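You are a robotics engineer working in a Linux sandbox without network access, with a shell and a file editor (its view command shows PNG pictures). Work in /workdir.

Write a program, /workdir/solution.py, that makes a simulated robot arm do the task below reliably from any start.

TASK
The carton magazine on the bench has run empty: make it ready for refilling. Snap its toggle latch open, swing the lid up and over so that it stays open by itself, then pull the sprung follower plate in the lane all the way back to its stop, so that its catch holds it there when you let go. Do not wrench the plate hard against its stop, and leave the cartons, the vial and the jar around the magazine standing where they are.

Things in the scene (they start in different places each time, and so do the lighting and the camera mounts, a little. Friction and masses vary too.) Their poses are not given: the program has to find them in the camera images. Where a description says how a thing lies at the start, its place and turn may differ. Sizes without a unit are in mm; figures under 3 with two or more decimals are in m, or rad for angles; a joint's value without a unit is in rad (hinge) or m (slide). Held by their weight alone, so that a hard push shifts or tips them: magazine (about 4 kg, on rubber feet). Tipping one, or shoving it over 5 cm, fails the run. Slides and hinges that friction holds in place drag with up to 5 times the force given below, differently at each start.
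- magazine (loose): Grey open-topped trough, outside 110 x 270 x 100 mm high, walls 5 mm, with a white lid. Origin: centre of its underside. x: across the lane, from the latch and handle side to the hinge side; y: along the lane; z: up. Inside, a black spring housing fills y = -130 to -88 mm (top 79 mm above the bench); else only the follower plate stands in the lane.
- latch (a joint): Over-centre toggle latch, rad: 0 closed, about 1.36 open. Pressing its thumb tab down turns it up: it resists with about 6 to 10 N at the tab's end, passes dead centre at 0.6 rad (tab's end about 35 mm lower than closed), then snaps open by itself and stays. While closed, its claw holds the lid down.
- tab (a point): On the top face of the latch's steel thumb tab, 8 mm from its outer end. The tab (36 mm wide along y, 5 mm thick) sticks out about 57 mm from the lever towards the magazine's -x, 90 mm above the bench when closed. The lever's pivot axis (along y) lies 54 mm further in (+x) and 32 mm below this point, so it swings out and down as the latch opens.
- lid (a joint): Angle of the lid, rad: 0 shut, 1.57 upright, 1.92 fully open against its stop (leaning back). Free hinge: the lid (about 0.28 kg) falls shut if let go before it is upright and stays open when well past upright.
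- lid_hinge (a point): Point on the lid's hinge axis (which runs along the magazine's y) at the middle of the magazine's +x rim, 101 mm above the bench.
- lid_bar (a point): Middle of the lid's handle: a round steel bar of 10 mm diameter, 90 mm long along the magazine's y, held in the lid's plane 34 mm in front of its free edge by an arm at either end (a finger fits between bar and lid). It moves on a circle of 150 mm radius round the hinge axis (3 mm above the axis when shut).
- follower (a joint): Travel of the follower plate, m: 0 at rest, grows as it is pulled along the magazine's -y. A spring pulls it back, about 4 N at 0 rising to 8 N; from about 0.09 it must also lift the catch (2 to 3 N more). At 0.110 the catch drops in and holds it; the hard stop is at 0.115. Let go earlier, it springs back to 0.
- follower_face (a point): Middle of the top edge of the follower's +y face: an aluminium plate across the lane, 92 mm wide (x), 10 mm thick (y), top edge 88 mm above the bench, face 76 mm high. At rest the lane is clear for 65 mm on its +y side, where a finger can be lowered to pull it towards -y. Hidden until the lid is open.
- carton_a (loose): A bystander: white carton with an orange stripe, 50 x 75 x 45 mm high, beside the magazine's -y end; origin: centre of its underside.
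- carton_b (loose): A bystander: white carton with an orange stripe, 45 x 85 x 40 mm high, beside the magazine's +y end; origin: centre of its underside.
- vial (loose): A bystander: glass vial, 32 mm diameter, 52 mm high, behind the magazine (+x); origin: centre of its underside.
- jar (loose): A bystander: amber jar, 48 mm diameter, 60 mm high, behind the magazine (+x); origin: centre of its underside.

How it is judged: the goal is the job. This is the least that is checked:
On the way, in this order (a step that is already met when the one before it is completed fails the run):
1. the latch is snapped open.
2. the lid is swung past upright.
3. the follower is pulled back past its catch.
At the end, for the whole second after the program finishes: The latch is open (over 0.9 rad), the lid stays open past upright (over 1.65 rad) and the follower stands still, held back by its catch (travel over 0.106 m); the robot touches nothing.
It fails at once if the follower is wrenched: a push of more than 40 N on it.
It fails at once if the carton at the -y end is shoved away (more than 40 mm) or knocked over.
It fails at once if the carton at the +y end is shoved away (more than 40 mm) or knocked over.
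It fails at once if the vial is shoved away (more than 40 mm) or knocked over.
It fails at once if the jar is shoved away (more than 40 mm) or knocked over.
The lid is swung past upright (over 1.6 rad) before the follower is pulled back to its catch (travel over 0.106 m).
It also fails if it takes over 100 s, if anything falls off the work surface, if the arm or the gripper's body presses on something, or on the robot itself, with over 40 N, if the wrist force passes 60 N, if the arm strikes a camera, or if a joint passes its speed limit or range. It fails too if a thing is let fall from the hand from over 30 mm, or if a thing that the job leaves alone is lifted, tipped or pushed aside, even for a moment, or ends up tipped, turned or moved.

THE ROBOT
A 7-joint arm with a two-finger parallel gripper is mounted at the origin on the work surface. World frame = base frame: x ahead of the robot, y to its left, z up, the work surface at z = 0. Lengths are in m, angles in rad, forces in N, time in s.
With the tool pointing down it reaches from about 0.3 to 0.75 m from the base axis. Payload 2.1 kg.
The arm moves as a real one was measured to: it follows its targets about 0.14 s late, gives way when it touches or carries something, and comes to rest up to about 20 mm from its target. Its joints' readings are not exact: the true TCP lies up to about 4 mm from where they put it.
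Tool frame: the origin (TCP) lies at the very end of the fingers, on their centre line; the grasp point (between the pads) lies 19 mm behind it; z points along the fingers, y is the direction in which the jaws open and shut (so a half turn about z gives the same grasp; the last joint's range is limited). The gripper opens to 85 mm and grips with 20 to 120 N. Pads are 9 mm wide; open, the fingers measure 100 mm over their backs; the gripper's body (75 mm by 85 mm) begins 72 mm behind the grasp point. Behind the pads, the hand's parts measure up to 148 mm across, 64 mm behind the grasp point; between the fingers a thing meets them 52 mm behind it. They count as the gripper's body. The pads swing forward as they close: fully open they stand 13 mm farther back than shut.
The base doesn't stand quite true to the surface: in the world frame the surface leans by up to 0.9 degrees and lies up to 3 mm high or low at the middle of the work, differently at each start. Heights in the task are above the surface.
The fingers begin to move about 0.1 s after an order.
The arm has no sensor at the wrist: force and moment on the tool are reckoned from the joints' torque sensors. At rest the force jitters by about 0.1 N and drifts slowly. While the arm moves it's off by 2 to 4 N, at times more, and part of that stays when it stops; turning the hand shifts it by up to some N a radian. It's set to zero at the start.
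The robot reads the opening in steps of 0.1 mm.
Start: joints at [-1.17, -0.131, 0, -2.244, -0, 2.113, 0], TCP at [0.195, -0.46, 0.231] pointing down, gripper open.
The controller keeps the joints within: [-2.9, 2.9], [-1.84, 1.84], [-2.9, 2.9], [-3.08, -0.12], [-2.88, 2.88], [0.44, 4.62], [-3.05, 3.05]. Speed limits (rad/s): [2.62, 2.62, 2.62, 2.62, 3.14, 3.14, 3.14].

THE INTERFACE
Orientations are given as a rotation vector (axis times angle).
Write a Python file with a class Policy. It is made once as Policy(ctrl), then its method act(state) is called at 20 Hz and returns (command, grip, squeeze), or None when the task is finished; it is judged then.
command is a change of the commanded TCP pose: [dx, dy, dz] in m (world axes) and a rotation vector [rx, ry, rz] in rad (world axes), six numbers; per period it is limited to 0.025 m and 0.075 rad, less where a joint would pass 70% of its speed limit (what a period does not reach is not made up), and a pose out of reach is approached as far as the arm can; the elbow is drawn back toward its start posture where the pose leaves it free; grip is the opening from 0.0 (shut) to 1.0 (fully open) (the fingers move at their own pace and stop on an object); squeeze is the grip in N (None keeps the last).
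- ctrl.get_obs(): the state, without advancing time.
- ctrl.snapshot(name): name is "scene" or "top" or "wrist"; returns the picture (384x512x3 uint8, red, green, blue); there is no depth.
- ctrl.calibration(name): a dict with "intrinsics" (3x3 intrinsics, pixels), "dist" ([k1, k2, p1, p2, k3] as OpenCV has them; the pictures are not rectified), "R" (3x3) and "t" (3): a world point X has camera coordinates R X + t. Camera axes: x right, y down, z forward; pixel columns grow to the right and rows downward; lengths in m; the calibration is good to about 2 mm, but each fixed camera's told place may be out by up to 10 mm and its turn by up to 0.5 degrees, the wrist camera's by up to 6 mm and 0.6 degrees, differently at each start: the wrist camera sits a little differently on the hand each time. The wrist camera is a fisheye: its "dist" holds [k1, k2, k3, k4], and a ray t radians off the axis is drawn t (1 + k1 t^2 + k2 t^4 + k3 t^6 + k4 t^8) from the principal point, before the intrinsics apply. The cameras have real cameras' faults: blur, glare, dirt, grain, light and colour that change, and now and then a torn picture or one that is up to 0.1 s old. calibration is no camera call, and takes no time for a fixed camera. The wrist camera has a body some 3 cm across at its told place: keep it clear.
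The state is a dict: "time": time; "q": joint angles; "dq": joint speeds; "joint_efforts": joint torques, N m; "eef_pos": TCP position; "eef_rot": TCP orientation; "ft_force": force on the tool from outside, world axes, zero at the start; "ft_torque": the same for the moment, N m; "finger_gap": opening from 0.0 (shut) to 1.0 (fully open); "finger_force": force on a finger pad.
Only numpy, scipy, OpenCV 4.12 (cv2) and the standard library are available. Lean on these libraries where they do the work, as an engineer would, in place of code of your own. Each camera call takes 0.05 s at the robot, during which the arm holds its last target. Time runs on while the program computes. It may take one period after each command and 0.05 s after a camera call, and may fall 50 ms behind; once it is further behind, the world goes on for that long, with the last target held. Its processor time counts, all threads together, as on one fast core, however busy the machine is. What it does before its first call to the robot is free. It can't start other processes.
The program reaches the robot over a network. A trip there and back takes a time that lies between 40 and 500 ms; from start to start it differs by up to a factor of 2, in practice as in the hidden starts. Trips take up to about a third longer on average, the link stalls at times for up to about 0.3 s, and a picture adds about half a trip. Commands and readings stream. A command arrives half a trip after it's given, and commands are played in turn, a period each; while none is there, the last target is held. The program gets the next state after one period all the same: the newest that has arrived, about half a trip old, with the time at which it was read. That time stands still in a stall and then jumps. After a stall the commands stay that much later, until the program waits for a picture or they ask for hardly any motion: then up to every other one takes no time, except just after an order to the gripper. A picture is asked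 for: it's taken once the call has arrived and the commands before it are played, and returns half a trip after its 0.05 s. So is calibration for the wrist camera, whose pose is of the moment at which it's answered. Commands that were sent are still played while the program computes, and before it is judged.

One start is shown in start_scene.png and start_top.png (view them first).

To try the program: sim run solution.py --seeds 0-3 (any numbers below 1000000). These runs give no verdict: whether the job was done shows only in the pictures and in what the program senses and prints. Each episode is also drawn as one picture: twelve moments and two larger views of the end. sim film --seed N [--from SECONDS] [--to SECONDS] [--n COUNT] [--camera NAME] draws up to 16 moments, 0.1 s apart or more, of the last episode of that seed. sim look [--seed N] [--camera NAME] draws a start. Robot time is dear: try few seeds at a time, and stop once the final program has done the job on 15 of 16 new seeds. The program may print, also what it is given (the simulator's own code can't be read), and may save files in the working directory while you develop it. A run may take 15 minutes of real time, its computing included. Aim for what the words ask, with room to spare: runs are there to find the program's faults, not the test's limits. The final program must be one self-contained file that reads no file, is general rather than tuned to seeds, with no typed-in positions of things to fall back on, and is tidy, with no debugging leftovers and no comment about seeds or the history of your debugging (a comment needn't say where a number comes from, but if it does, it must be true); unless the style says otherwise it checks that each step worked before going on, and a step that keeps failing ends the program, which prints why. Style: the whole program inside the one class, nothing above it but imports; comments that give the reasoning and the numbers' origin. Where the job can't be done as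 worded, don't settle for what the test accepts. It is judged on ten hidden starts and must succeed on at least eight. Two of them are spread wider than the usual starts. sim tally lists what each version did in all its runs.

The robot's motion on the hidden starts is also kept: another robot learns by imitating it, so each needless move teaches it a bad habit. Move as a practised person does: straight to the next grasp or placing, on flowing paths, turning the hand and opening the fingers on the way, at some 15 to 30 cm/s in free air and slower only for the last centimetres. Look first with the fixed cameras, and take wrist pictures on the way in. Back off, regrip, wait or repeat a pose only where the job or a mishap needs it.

View /workdir/start_scene.png

View /workdir/start_top.png

```bash
cd /workdir; ls -la; sim --help; sim run --help; sim look --help; sim film --help; python -V; nproc
```

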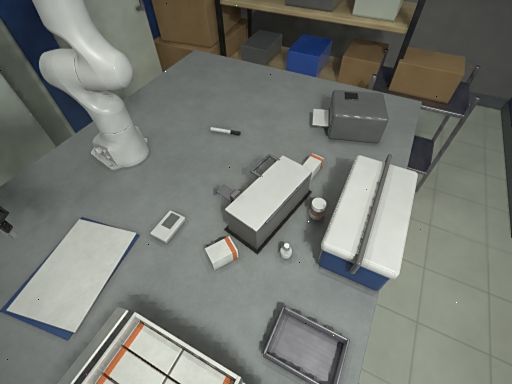

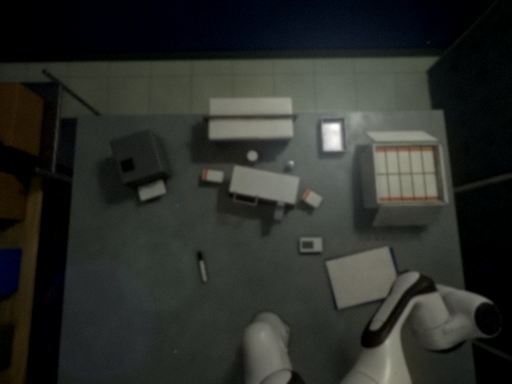

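```text
total 468
drwxr-xr-x  3 agent agent   4096 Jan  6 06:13 .
drwxr-xr-x 23 root  root    4096 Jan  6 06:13 ..
drwxr-xr-x  2 agent agent   4096 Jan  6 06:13 pics
-rw-r--r--  1 agent agent 232941 Jan  1  1970 start_scene.png
-rw-r--r--  1 agent agent 230853 Jan  1  1970 start_top.png
usage: sim [-h] {run,look,film,tally} ...

positional arguments:
  {run,look,film,tally}

options:
  -h, --help            show this help message and exit
usage: sim run [-h] [--seeds SEEDS] [--film] program

positional arguments:
  program

options:
  -h, --help     show this help message and exit
  --seeds SEEDS
  --film
usage: sim look [-h] [--seed SEED] [--camera CAMERA]

options:
  -h, --help       show this help message and exit
  --seed SEED
  --camera CAMERA
usage: sim film [-h] [--seed SEED] [--from START] [--to STOP] [--n N]
                [--camera CAMERA]

options:
  -h, --help       show this help message and exit
  --seed SEED
  --from START
  --to STOP
  --n N
  --camera CAMERA
Python 3.13.15
4
```

```bash
cd /workdir; for s in 0 1 2 3; do sim look --seed $s; done; sim look --seed 0 --camera wrist; ls -la pics; python -c "import PIL, matplotlib; print('ok')"; pip list 2>/dev/null
```

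```text
picture: /workdir/pics/look_1.png
picture: /workdir/pics/look_2.png
picture: /workdir/pics/look_3.png
picture: /workdir/pics/look_4.png
picture: /workdir/pics/look_5.png
total 1312
drwxr-xr-x 2 agent agent   4096 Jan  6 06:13 .
drwxr-xr-x 3 agent agent   4096 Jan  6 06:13 ..
-rw-r--r-- 1 agent agent 362090 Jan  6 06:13 look_1.png
-rw-r--r-- 1 agent agent 223460 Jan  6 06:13 look_2.png
-rw-r--r-- 1 agent agent 236246 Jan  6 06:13 look_3.png
-rw-r--r-- 1 agent agent 233556 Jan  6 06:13 look_4.png
-rw-r--r-- 1 agent agent 268922 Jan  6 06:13 look_5.png
Traceback (most recent call last):
  File "<string>", line 1, in <module>
    import PIL, matplotlib; print('ok')
    ^^^^^^^^^^^^^^^^^^^^^^
ModuleNotFoundError: No module named 'matplotlib'
```

View /workdir/pics/look_1.png

View /workdir/pics/look_2.png

View /workdir/pics/look_3.png

View /workdir/pics/look_4.png

View /workdir/pics/look_5.png

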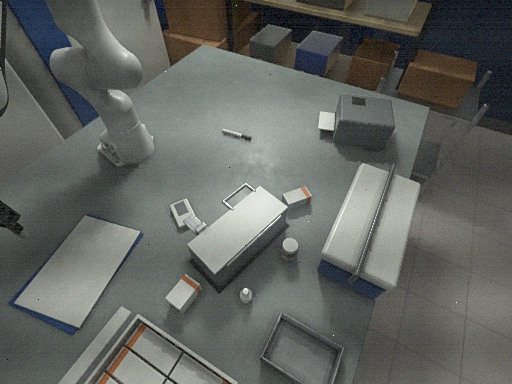

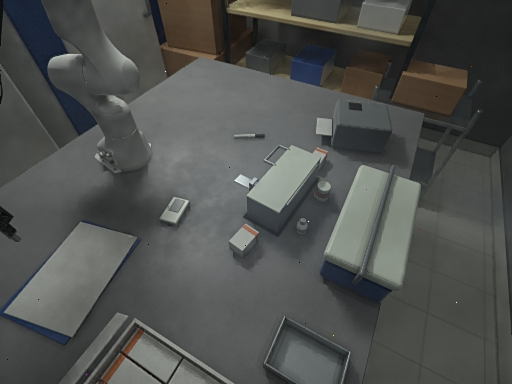

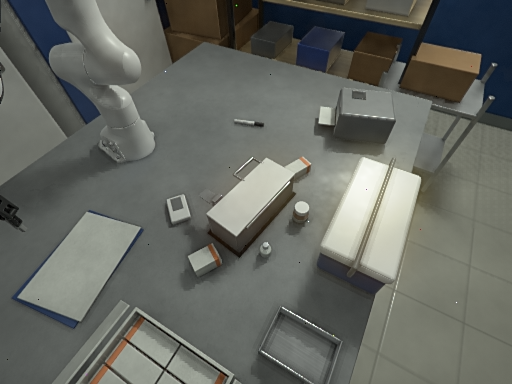

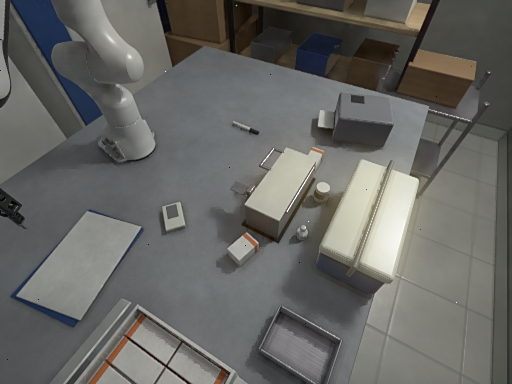

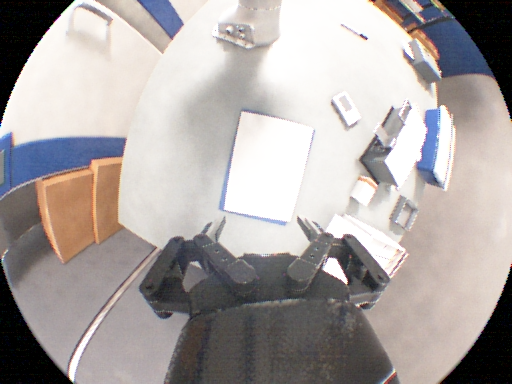

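```bash
cd /workdir; mkdir -p data dev; cat > dev/grab.py <<'E'
import numpy as np, cv2, pickle, time, os
class Policy:
    def __init__(s, ctrl):
        s.c=ctrl
    def act(s, st):
        d={'st':st}
        for n in ('scene','top','wrist'):
            d[n]=s.c.snapshot(n); d[n+'_cal']=s.c.calibration(n)
            print(n, s.c.get_obs()['time'])
        k=len(os.listdir('/workdir/data'))
        pickle.dump(d,open(f'/workdir/data/g{k}.pkl','wb'))
        if k==0: print({a:b for a,b in d.items() if a.endswith('cal') or a=='st'})
        return None
E
time sim run dev/grab.py --seeds 0-7; ls data pics
```

```text
seed 0: ran (2.05 s)
  peaks (forces smoothed over 0.04 s; joint_speed as a share of its limit): {'wrist_N': 0.05, 'joint_speed': 0.0}
  printed:
    scene 0.1667
    top 0.3833
    wrist 0.7
seed 1: ran (2.28 s)
  peaks (forces smoothed over 0.04 s; joint_speed as a share of its limit): {'wrist_N': 0.03, 'joint_speed': 0.0}
  printed:
    scene 0.2083
    top 0.4583
    wrist 0.9
    {'st': {'time': 0.0, 'q': array([-1.16999909e+00, -1.30047612e-01,  1.24285359e-06, -2.24355415e+00,
            1.74293360e-06,  2.11251147e+00, -2.71984174e-06]), 'dq': array([-2.64692782e-03,  8.05942035e-05,  3.27247008e-03,  2.92046294e-03,
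            1.80633655e-03,  2.01803605e-03,  1.35972369e-03]), 'joint_efforts': array([  0.28336768, -26.60268294,   0.279706  ,  23.3274085 ,
             0.71915164,   2.46685271,  -0.03590228]), 'eef_pos': array([ 0.19506105, -0.46033675,  0.23084252]), 'eef_rot': array([-2.61872795e+00,  1.73447616e+00,  1.30174143e-03]), 'ft_force': array([0., 0., 0.]), 'ft_torque': array([ 0.00565617, -0.01294105,  0.00382874]), 'finger_force': 0.0, 'finger_gap': 1.0000819672131147}, 'scene_cal': {'intrinsics': array([[277.584     ,   0.        , 257.54266667],
           [  0.        , 277.584     , 188.236     ],
           [  0.        ,   0.        ,   1.        ]]), 'dist': array([0., 0., 0., 0., 0.]), 'R': array([[ 0.88364273,  0.46814663, -0.00377756],
           [ 0.34756171, -0.66139773, -0.66464569],
           [-0.31365011,  0.5859964 , -0.74714914]]), 't': array([-0.47961068, -0.11814404,  1.0662122 ])}, 'top_cal': {'intrinsics': array([[280.256,   0.   , 260.108],
           [  0.   , 280.256, 199.564],
           [  0.   ,   0.   ,   1.   ]]), 'dist': array([0., 0., 0., 0., 0.]), 'R': array([[-0.01984206, -0.99978688, -0.00569913],
           [-0.98730616,  0.02049218, -0.15750114],
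           [ 0.15758436,  0.00250164, -0.98750236]]), 't': array([0.03036131, 0.54194752, 1.16544463])}, 'wrist_cal': {'intrinsics': array([[143.712     ,   0.        , 255.64933333],
           [  0.        , 143.712     , 192.05466667],
           [  0.        ,   0.        ,   1.        ]]), 'dist': array([ 0.07128, -0.02736,  0.00262, -0.00037]), 'R': array([[ 9.20457214e-01,  3.90842206e-01,  9.41817030e-04],
           [ 3.79338279e-01, -8.93939943e-01,  2.38691954e-01],
           [ 9.41328177e-02, -2.19348464e-01, -9.71094879e-01]]), 't': array([ 0.00537962, -0.51587137,  0.28837161])}}
seed 2: ran (2.36 s)
  peaks (forces smoothed over 0.04 s; joint_speed as a share of its limit): {'wrist_N': 0.04, 'joint_speed': 0.0}
  printed:
    scene 0.2083
    top 0.5083
    wrist 0.975
seed 3: ran (2.28 s)
  peaks (forces smoothed over 0.04 s; joint_speed as a share of its limit): {'wrist_N': 0.04, 'joint_speed': 0.0}
  printed:
    scene 0.2
    top 0.4667
    wrist 0.8917
seed 4: ran (2.38 s)
  peaks (forces smoothed over 0.04 s; joint_speed as a share of its limit): {'wrist_N': 0.05, 'joint_speed': 0.0}
  printed:
    scene 0.2083
    top 0.5167
    wrist 0.9917
seed 5: ran (2.03 s)
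  peaks (forces smoothed over 0.04 s; joint_speed as a share of its limit): {'wrist_N': 0.06, 'joint_speed': 0.0}
  printed:
    scene 0.1583
    top 0.3667
    wrist 0.6833
seed 6: ran (2.02 s)
  peaks (forces smoothed over 0.04 s; joint_speed as a share of its limit): {'wrist_N': 0.05, 'joint_speed': 0.0}
  printed:
    scene 0.15
    top 0.35
    wrist 0.6667
seed 7: ran (2.01 s)
  peaks (forces smoothed over 0.04 s; joint_speed as a share of its limit): {'wrist_N': 0.04, 'joint_speed': 0.0}
  printed:
    scene 0.15
    top 0.35
    wrist 0.6583
8 run
data:
g0.pkl
g1.pkl
g2.pkl
g3.pkl
g4.pkl
g5.pkl
g6.pkl
g7.pkl

pics:
look_1.png
look_2.png
look_3.png
look_4.png
look_5.png

real	0m22.670s
user	0m0.047s
sys	0m0.016s
```

```bash
cd /workdir; cat > dev/v1.py <<'E'
import numpy as np, cv2, pickle
from scipy.spatial.transform import Rotation as Ro
np.set_printoptions(precision=4,suppress=True)
def ortho(img,cal,z,x0=.3,x1=.8,y0=-.3,y1=.3,r=.00125):
    X,Y=np.meshgrid(np.arange(x1,x0,-r),np.arange(y1,y0,-r),indexing='ij')
    P=np.stack([X,Y,0*X+z],-1)@cal['R'].T+cal['t']
    uv=(P/P[...,2:])@cal['intrinsics'].T
    return cv2.remap(img,uv[...,0].astype('f'),uv[...,1].astype('f'),cv2.INTER_CUBIC)
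rows=[]
for k in range(8):
    d=pickle.load(open(f'data/g{k}.pkl','rb'))
    print(k,[ -d[n+'_cal']['R'].T@d[n+'_cal']['t'] for n in('scene','top')], d['scene_cal']['dist'],d['top_cal']['dist'])
    Rt=Ro.from_rotvec(d['st']['eef_rot']).as_matrix();c=d['wrist_cal']
    print('  wrist in tool',Rt.T@(-c['R'].T@c['t']-d['st']['eef_pos']),(c['R']@Rt).ravel())
    rows.append(np.hstack([ortho(d[n],d[n+'_cal'],.104) for n in('scene','top')]))
cv2.imwrite('pics/a.png',np.hstack([np.vstack(rows[:4]),np.vstack(rows[4:])])[...,::-1])
E
python dev/v1.py
```

View /workdir/pics/a.png

```text
0 [array([ 0.7993, -0.4784,  0.7163]), array([0.352 , 0.0163, 1.2364])] [0. 0. 0. 0. 0.] [0. 0. 0. 0. 0.]
  wrist in tool [-0.068   0.0054 -0.1723] [-0.0007 -1.     -0.0009  0.9709 -0.0005 -0.2397  0.2397 -0.0011  0.9709]
1 [array([ 0.7861, -0.4651,  0.7601]), array([ 0.3594, -0.0069,  1.2189])] [0. 0. 0. 0. 0.] [0. 0. 0. 0. 0.]
  wrist in tool [-0.068   0.0054 -0.1722] [-0.0008 -1.     -0.0009  0.9709 -0.0005 -0.2397  0.2397 -0.0011  0.9709]
2 [array([ 0.7933, -0.4671,  0.7444]), array([0.3457, 0.0085, 1.239 ])] [0. 0. 0. 0. 0.] [0. 0. 0. 0. 0.]
  wrist in tool [-0.068   0.0054 -0.1723] [-0.0008 -1.     -0.0009  0.9709 -0.0005 -0.2397  0.2397 -0.0011  0.9709]
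3 [array([ 0.8019, -0.4571,  0.7385]), array([0.3483, 0.0174, 1.243 ])] [0. 0. 0. 0. 0.] [0. 0. 0. 0. 0.]
  wrist in tool [-0.068   0.0054 -0.1723] [-0.0007 -1.     -0.0009  0.9709 -0.0005 -0.2396  0.2396 -0.0011  0.9709]
4 [array([ 0.8082, -0.4381,  0.7497]), array([0.3495, 0.0049, 1.2405])] [0. 0. 0. 0. 0.] [0. 0. 0. 0. 0.]
  wrist in tool [-0.068   0.0054 -0.1723] [-0.0007 -1.     -0.0009  0.9709 -0.0005 -0.2397  0.2397 -0.0011  0.9709]
5 [array([ 0.7965, -0.4631,  0.7518]), array([ 0.3873, -0.0024,  1.234 ])] [0. 0. 0. 0. 0.] [0. 0. 0. 0. 0.]
  wrist in tool [-0.068   0.0054 -0.1723] [-0.0008 -1.     -0.0009  0.9709 -0.0005 -0.2396  0.2396 -0.0011  0.9709]
6 [array([ 0.7943, -0.478 ,  0.7385]), array([0.349 , 0.0101, 1.2239])] [0. 0. 0. 0. 0.] [0. 0. 0. 0. 0.]
  wrist in tool [-0.068   0.0054 -0.1723] [-0.0007 -1.     -0.0009  0.9709 -0.0005 -0.2397  0.2397 -0.0011  0.9709]
7 [array([ 0.774 , -0.4814,  0.7171]), array([ 0.3239, -0.0111,  1.219 ])] [0. 0. 0. 0. 0.] [0. 0. 0. 0. 0.]
  wrist in tool [-0.068   0.0054 -0.1723] [-0.0008 -1.     -0.0009  0.9709 -0.0005 -0.2397  0.2397 -0.0011  0.9709]
```

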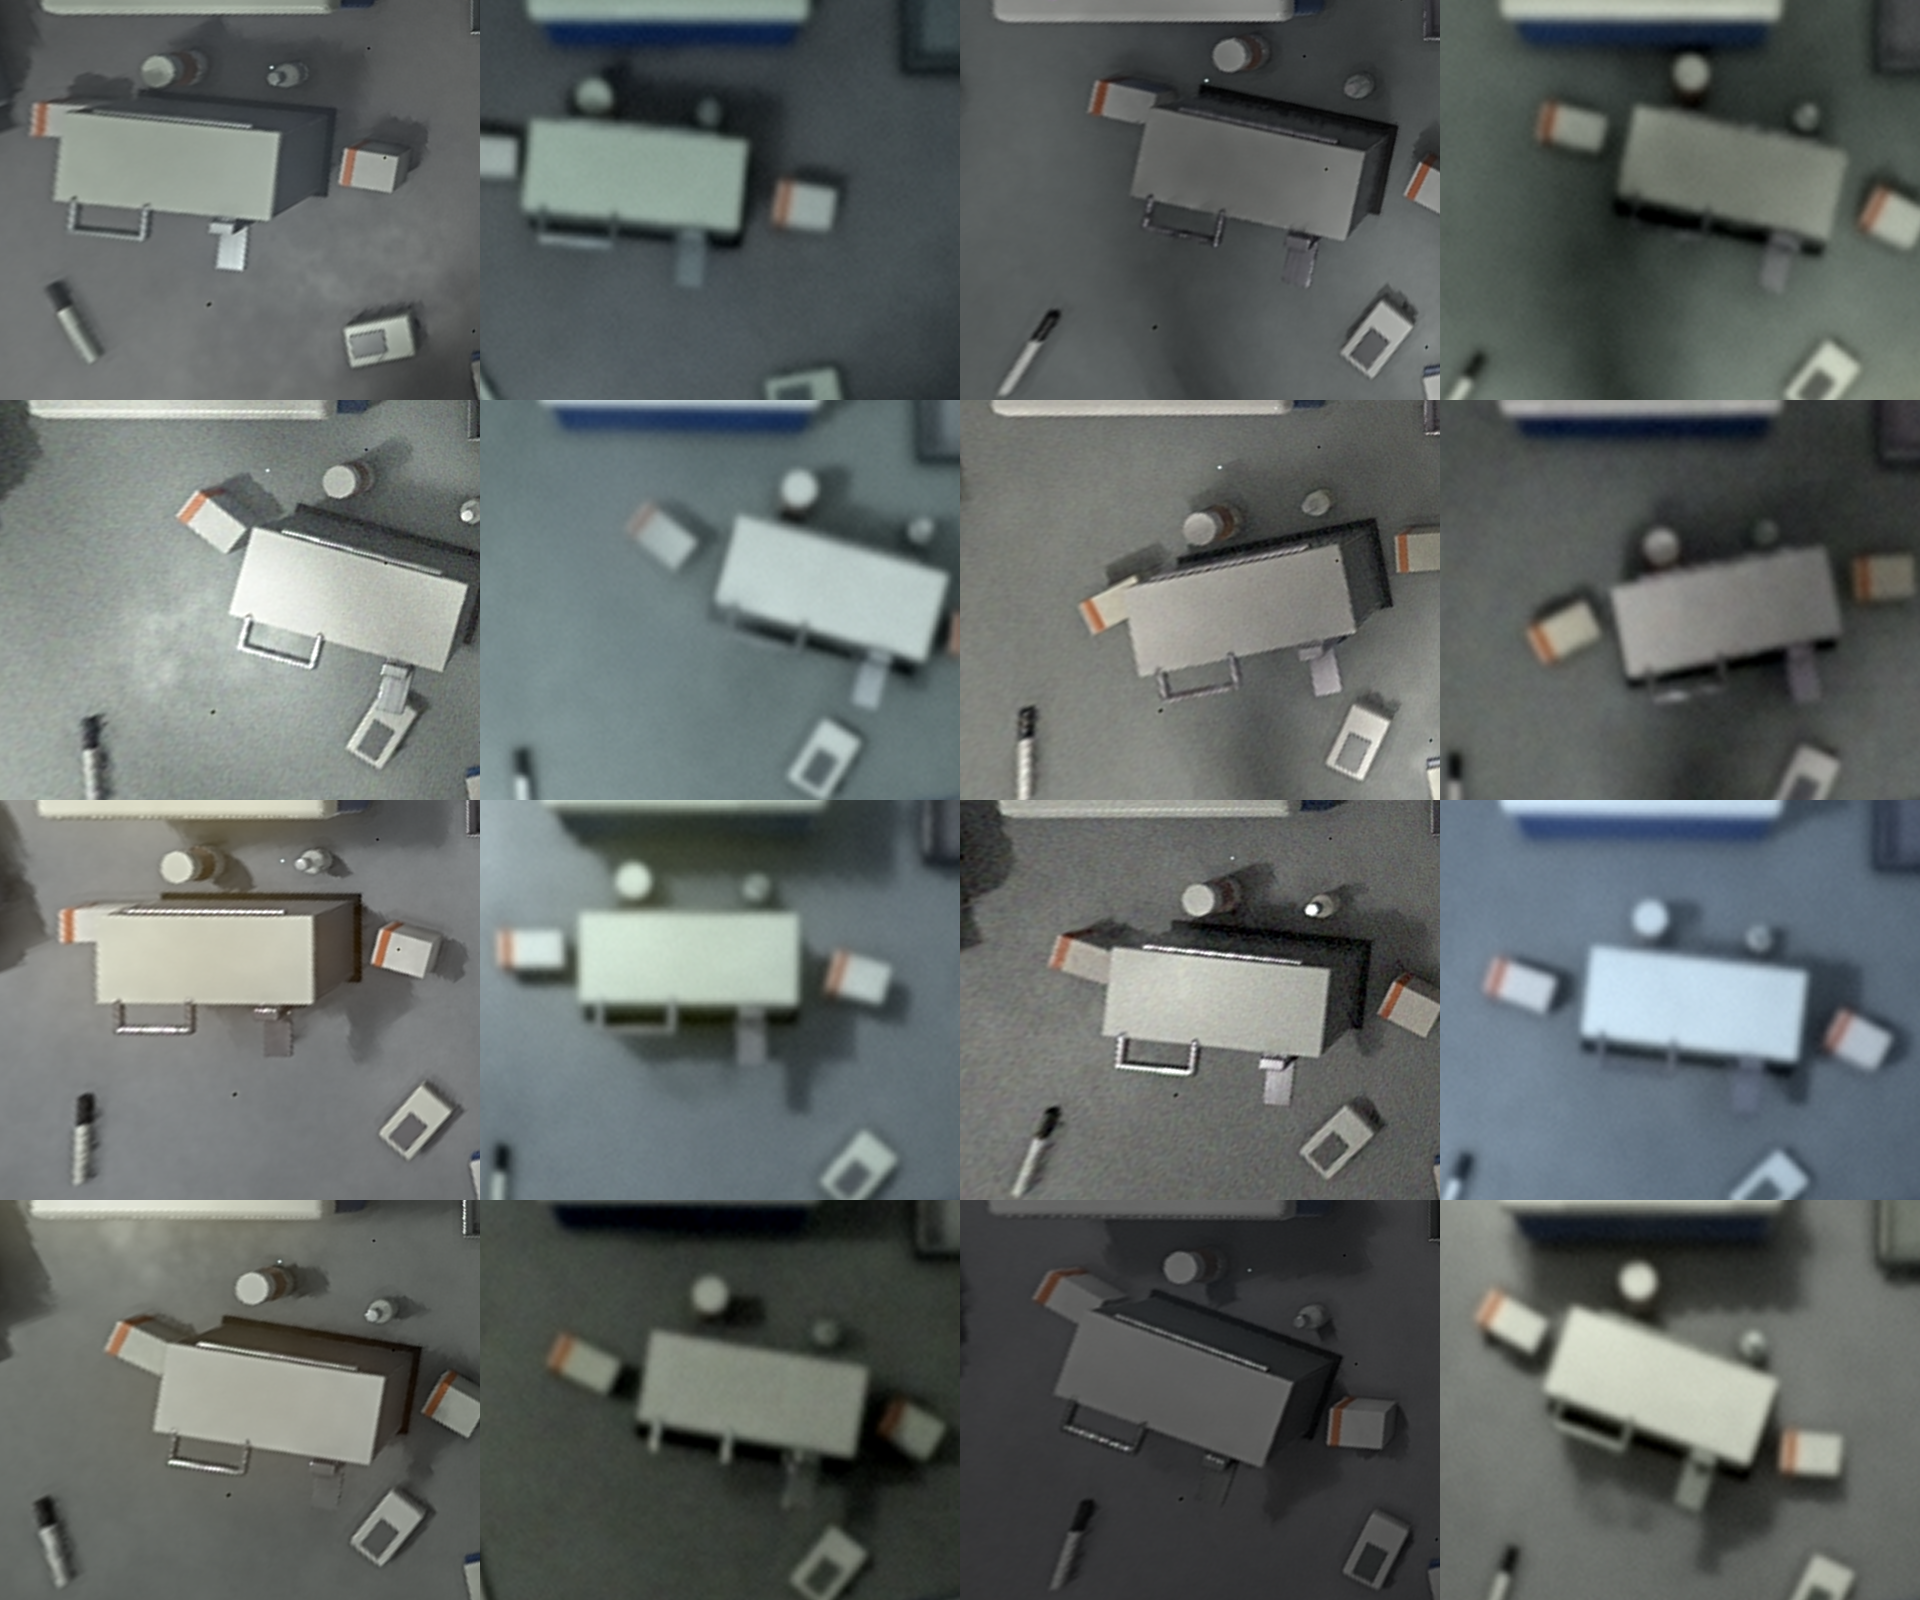

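```bash
cd /workdir; cat > dev/vis.py <<'E'
import numpy as np, cv2
from scipy import ndimage
from scipy.optimize import least_squares
from scipy.spatial.transform import Rotation as Ro
HX,HY,ZL=.056,.135,.104
def project(cal,P):
    C=P.reshape(-1,3)@cal['R'].T+cal['t']
    if len(cal['dist'])==4:
        uv=cv2.fisheye.projectPoints(C[None],np.zeros(3),np.zeros(3),cal['intrinsics'],cal['dist'])[0]
    else:
        uv=cv2.projectPoints(C,np.zeros(3),np.zeros(3),cal['intrinsics'],cal['dist'])[0]
    return uv.reshape(P.shape[:-1]+(2,)).astype('f')
def ortho(img,cal,pose,z,hx,hy,r):
    X,Y=np.meshgrid(np.arange(hx,-hx-1e-9,-r),np.arange(hy,-hy-1e-9,-r),indexing='ij')
    c,s=np.cos(pose[2]),np.sin(pose[2])
    uv=project(cal,np.stack([pose[0]+c*X-s*Y,pose[1]+s*X+c*Y,0*X+z],-1))
    return cv2.remap(img,uv,None,cv2.INTER_CUBIC,borderMode=cv2.BORDER_REPLICATE)
def gray(img): return np.log(cv2.cvtColor(img,cv2.COLOR_RGB2GRAY).astype('f')+12)
def coarse(views):
    r=.004; xs=np.arange(.1,1.,r); ys=np.arange(-.55,.55,r)
    X,Y=np.meshgrid(xs,ys,indexing='ij')
    yaws=np.radians(np.arange(-60,61,3)); vols=[]
    reach=(np.hypot(X,Y)>.3)&(np.hypot(X,Y)<.78)
    for img,cal in views:
        g=cv2.remap(gray(img),project(cal,np.dstack([X,Y,0*X+ZL])),None,cv2.INTER_LINEAR,borderMode=cv2.BORDER_REPLICATE)
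        g=cv2.GaussianBlur(g,(0,0),1.)
        gx,gy=np.gradient(g); vol=[]
        for a in yaws:
            u=np.array([np.cos(a),np.sin(a)]); v=np.array([-u[1],u[0]]); sides=[]
            for n,h,t,l in((u,HX,v,HY),(-u,HX,v,HY),(v,HY,u,HX),(-v,HY,u,HX)):
                e=np.tanh(-(gx*n[0]+gy*n[1])/.04).astype('f')
                acc=np.zeros_like(e); ks=np.linspace(-.9,.9,9)
                for k in ks:
                    o=np.round((n*h+t*l*k)/r).astype(int)
                    acc+=np.roll(e,-o,(0,1))
                sides.append(acc/len(ks))
            vol.append((np.mean(sides,0)+np.min(sides,0))/2)
        vols.append(np.array(vol))
    joint=sum(ndimage.maximum_filter(v,(3,9,9)) for v in vols)*reach
    k,i,j=np.unravel_index(joint.argmax(),joint.shape); out=[]
    for v in vols:
        m=np.zeros(v.shape,bool); m[max(k-1,0):k+2,i-4:i+5,j-4:j+5]=1
        a,b,c=np.unravel_index(np.where(m,v,-9).argmax(),v.shape); out.append((xs[b],ys[c],yaws[a],v[a,b,c]))
    j2=joint.copy(); j2[:,i-20:i+20,j-20:j+20]=0
    return np.array(out),joint.max(),j2.max()
if __name__=='__main__':
    import pickle,time
    np.set_printoptions(precision=3,suppress=True)
    for k in range(8):
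        d=pickle.load(open(f'data/g{k}.pkl','rb')); t=time.time()
        o,a,b=coarse([(d[n],d[n+'_cal']) for n in('top','scene')]); print(k,o.ravel(),a,b,time.time()-t)
E
python dev/vis.py
```

```text
0 [ 0.584  0.11  -0.105  0.999  0.592  0.094 -0.052  0.826] 1.8249438 0.7198143 1.1979846954345703
1 [ 0.568 -0.138 -0.262  0.997  0.552 -0.134 -0.262  0.974] 1.9709454 0.753523 1.0800256729125977
2 [0.604 0.042 0.    0.986 0.6   0.042 0.    0.839] 1.8251641 0.6861986 1.3379499912261963
3 [ 0.556 -0.038 -0.157  0.999  0.544 -0.034 -0.157  0.865] 1.863893 0.7768942 1.0434017181396484
4 [ 0.584 -0.066 -0.209  0.985  0.58  -0.058 -0.209  0.91 ] 1.8952866 0.67846 1.077141284942627
5 [ 0.536 -0.058  0.209  0.999  0.536 -0.046  0.209  0.802] 1.8001844 0.7962022 1.1445918083190918
6 [ 0.548 -0.014 -0.105  0.998  0.548 -0.018 -0.105  0.972] 1.9699495 0.7528248 1.0419044494628906
7 [ 0.572  0.026 -0.367  0.998  0.568  0.034 -0.314  0.933] 1.9307714 0.64838135 1.1083431243896484
```

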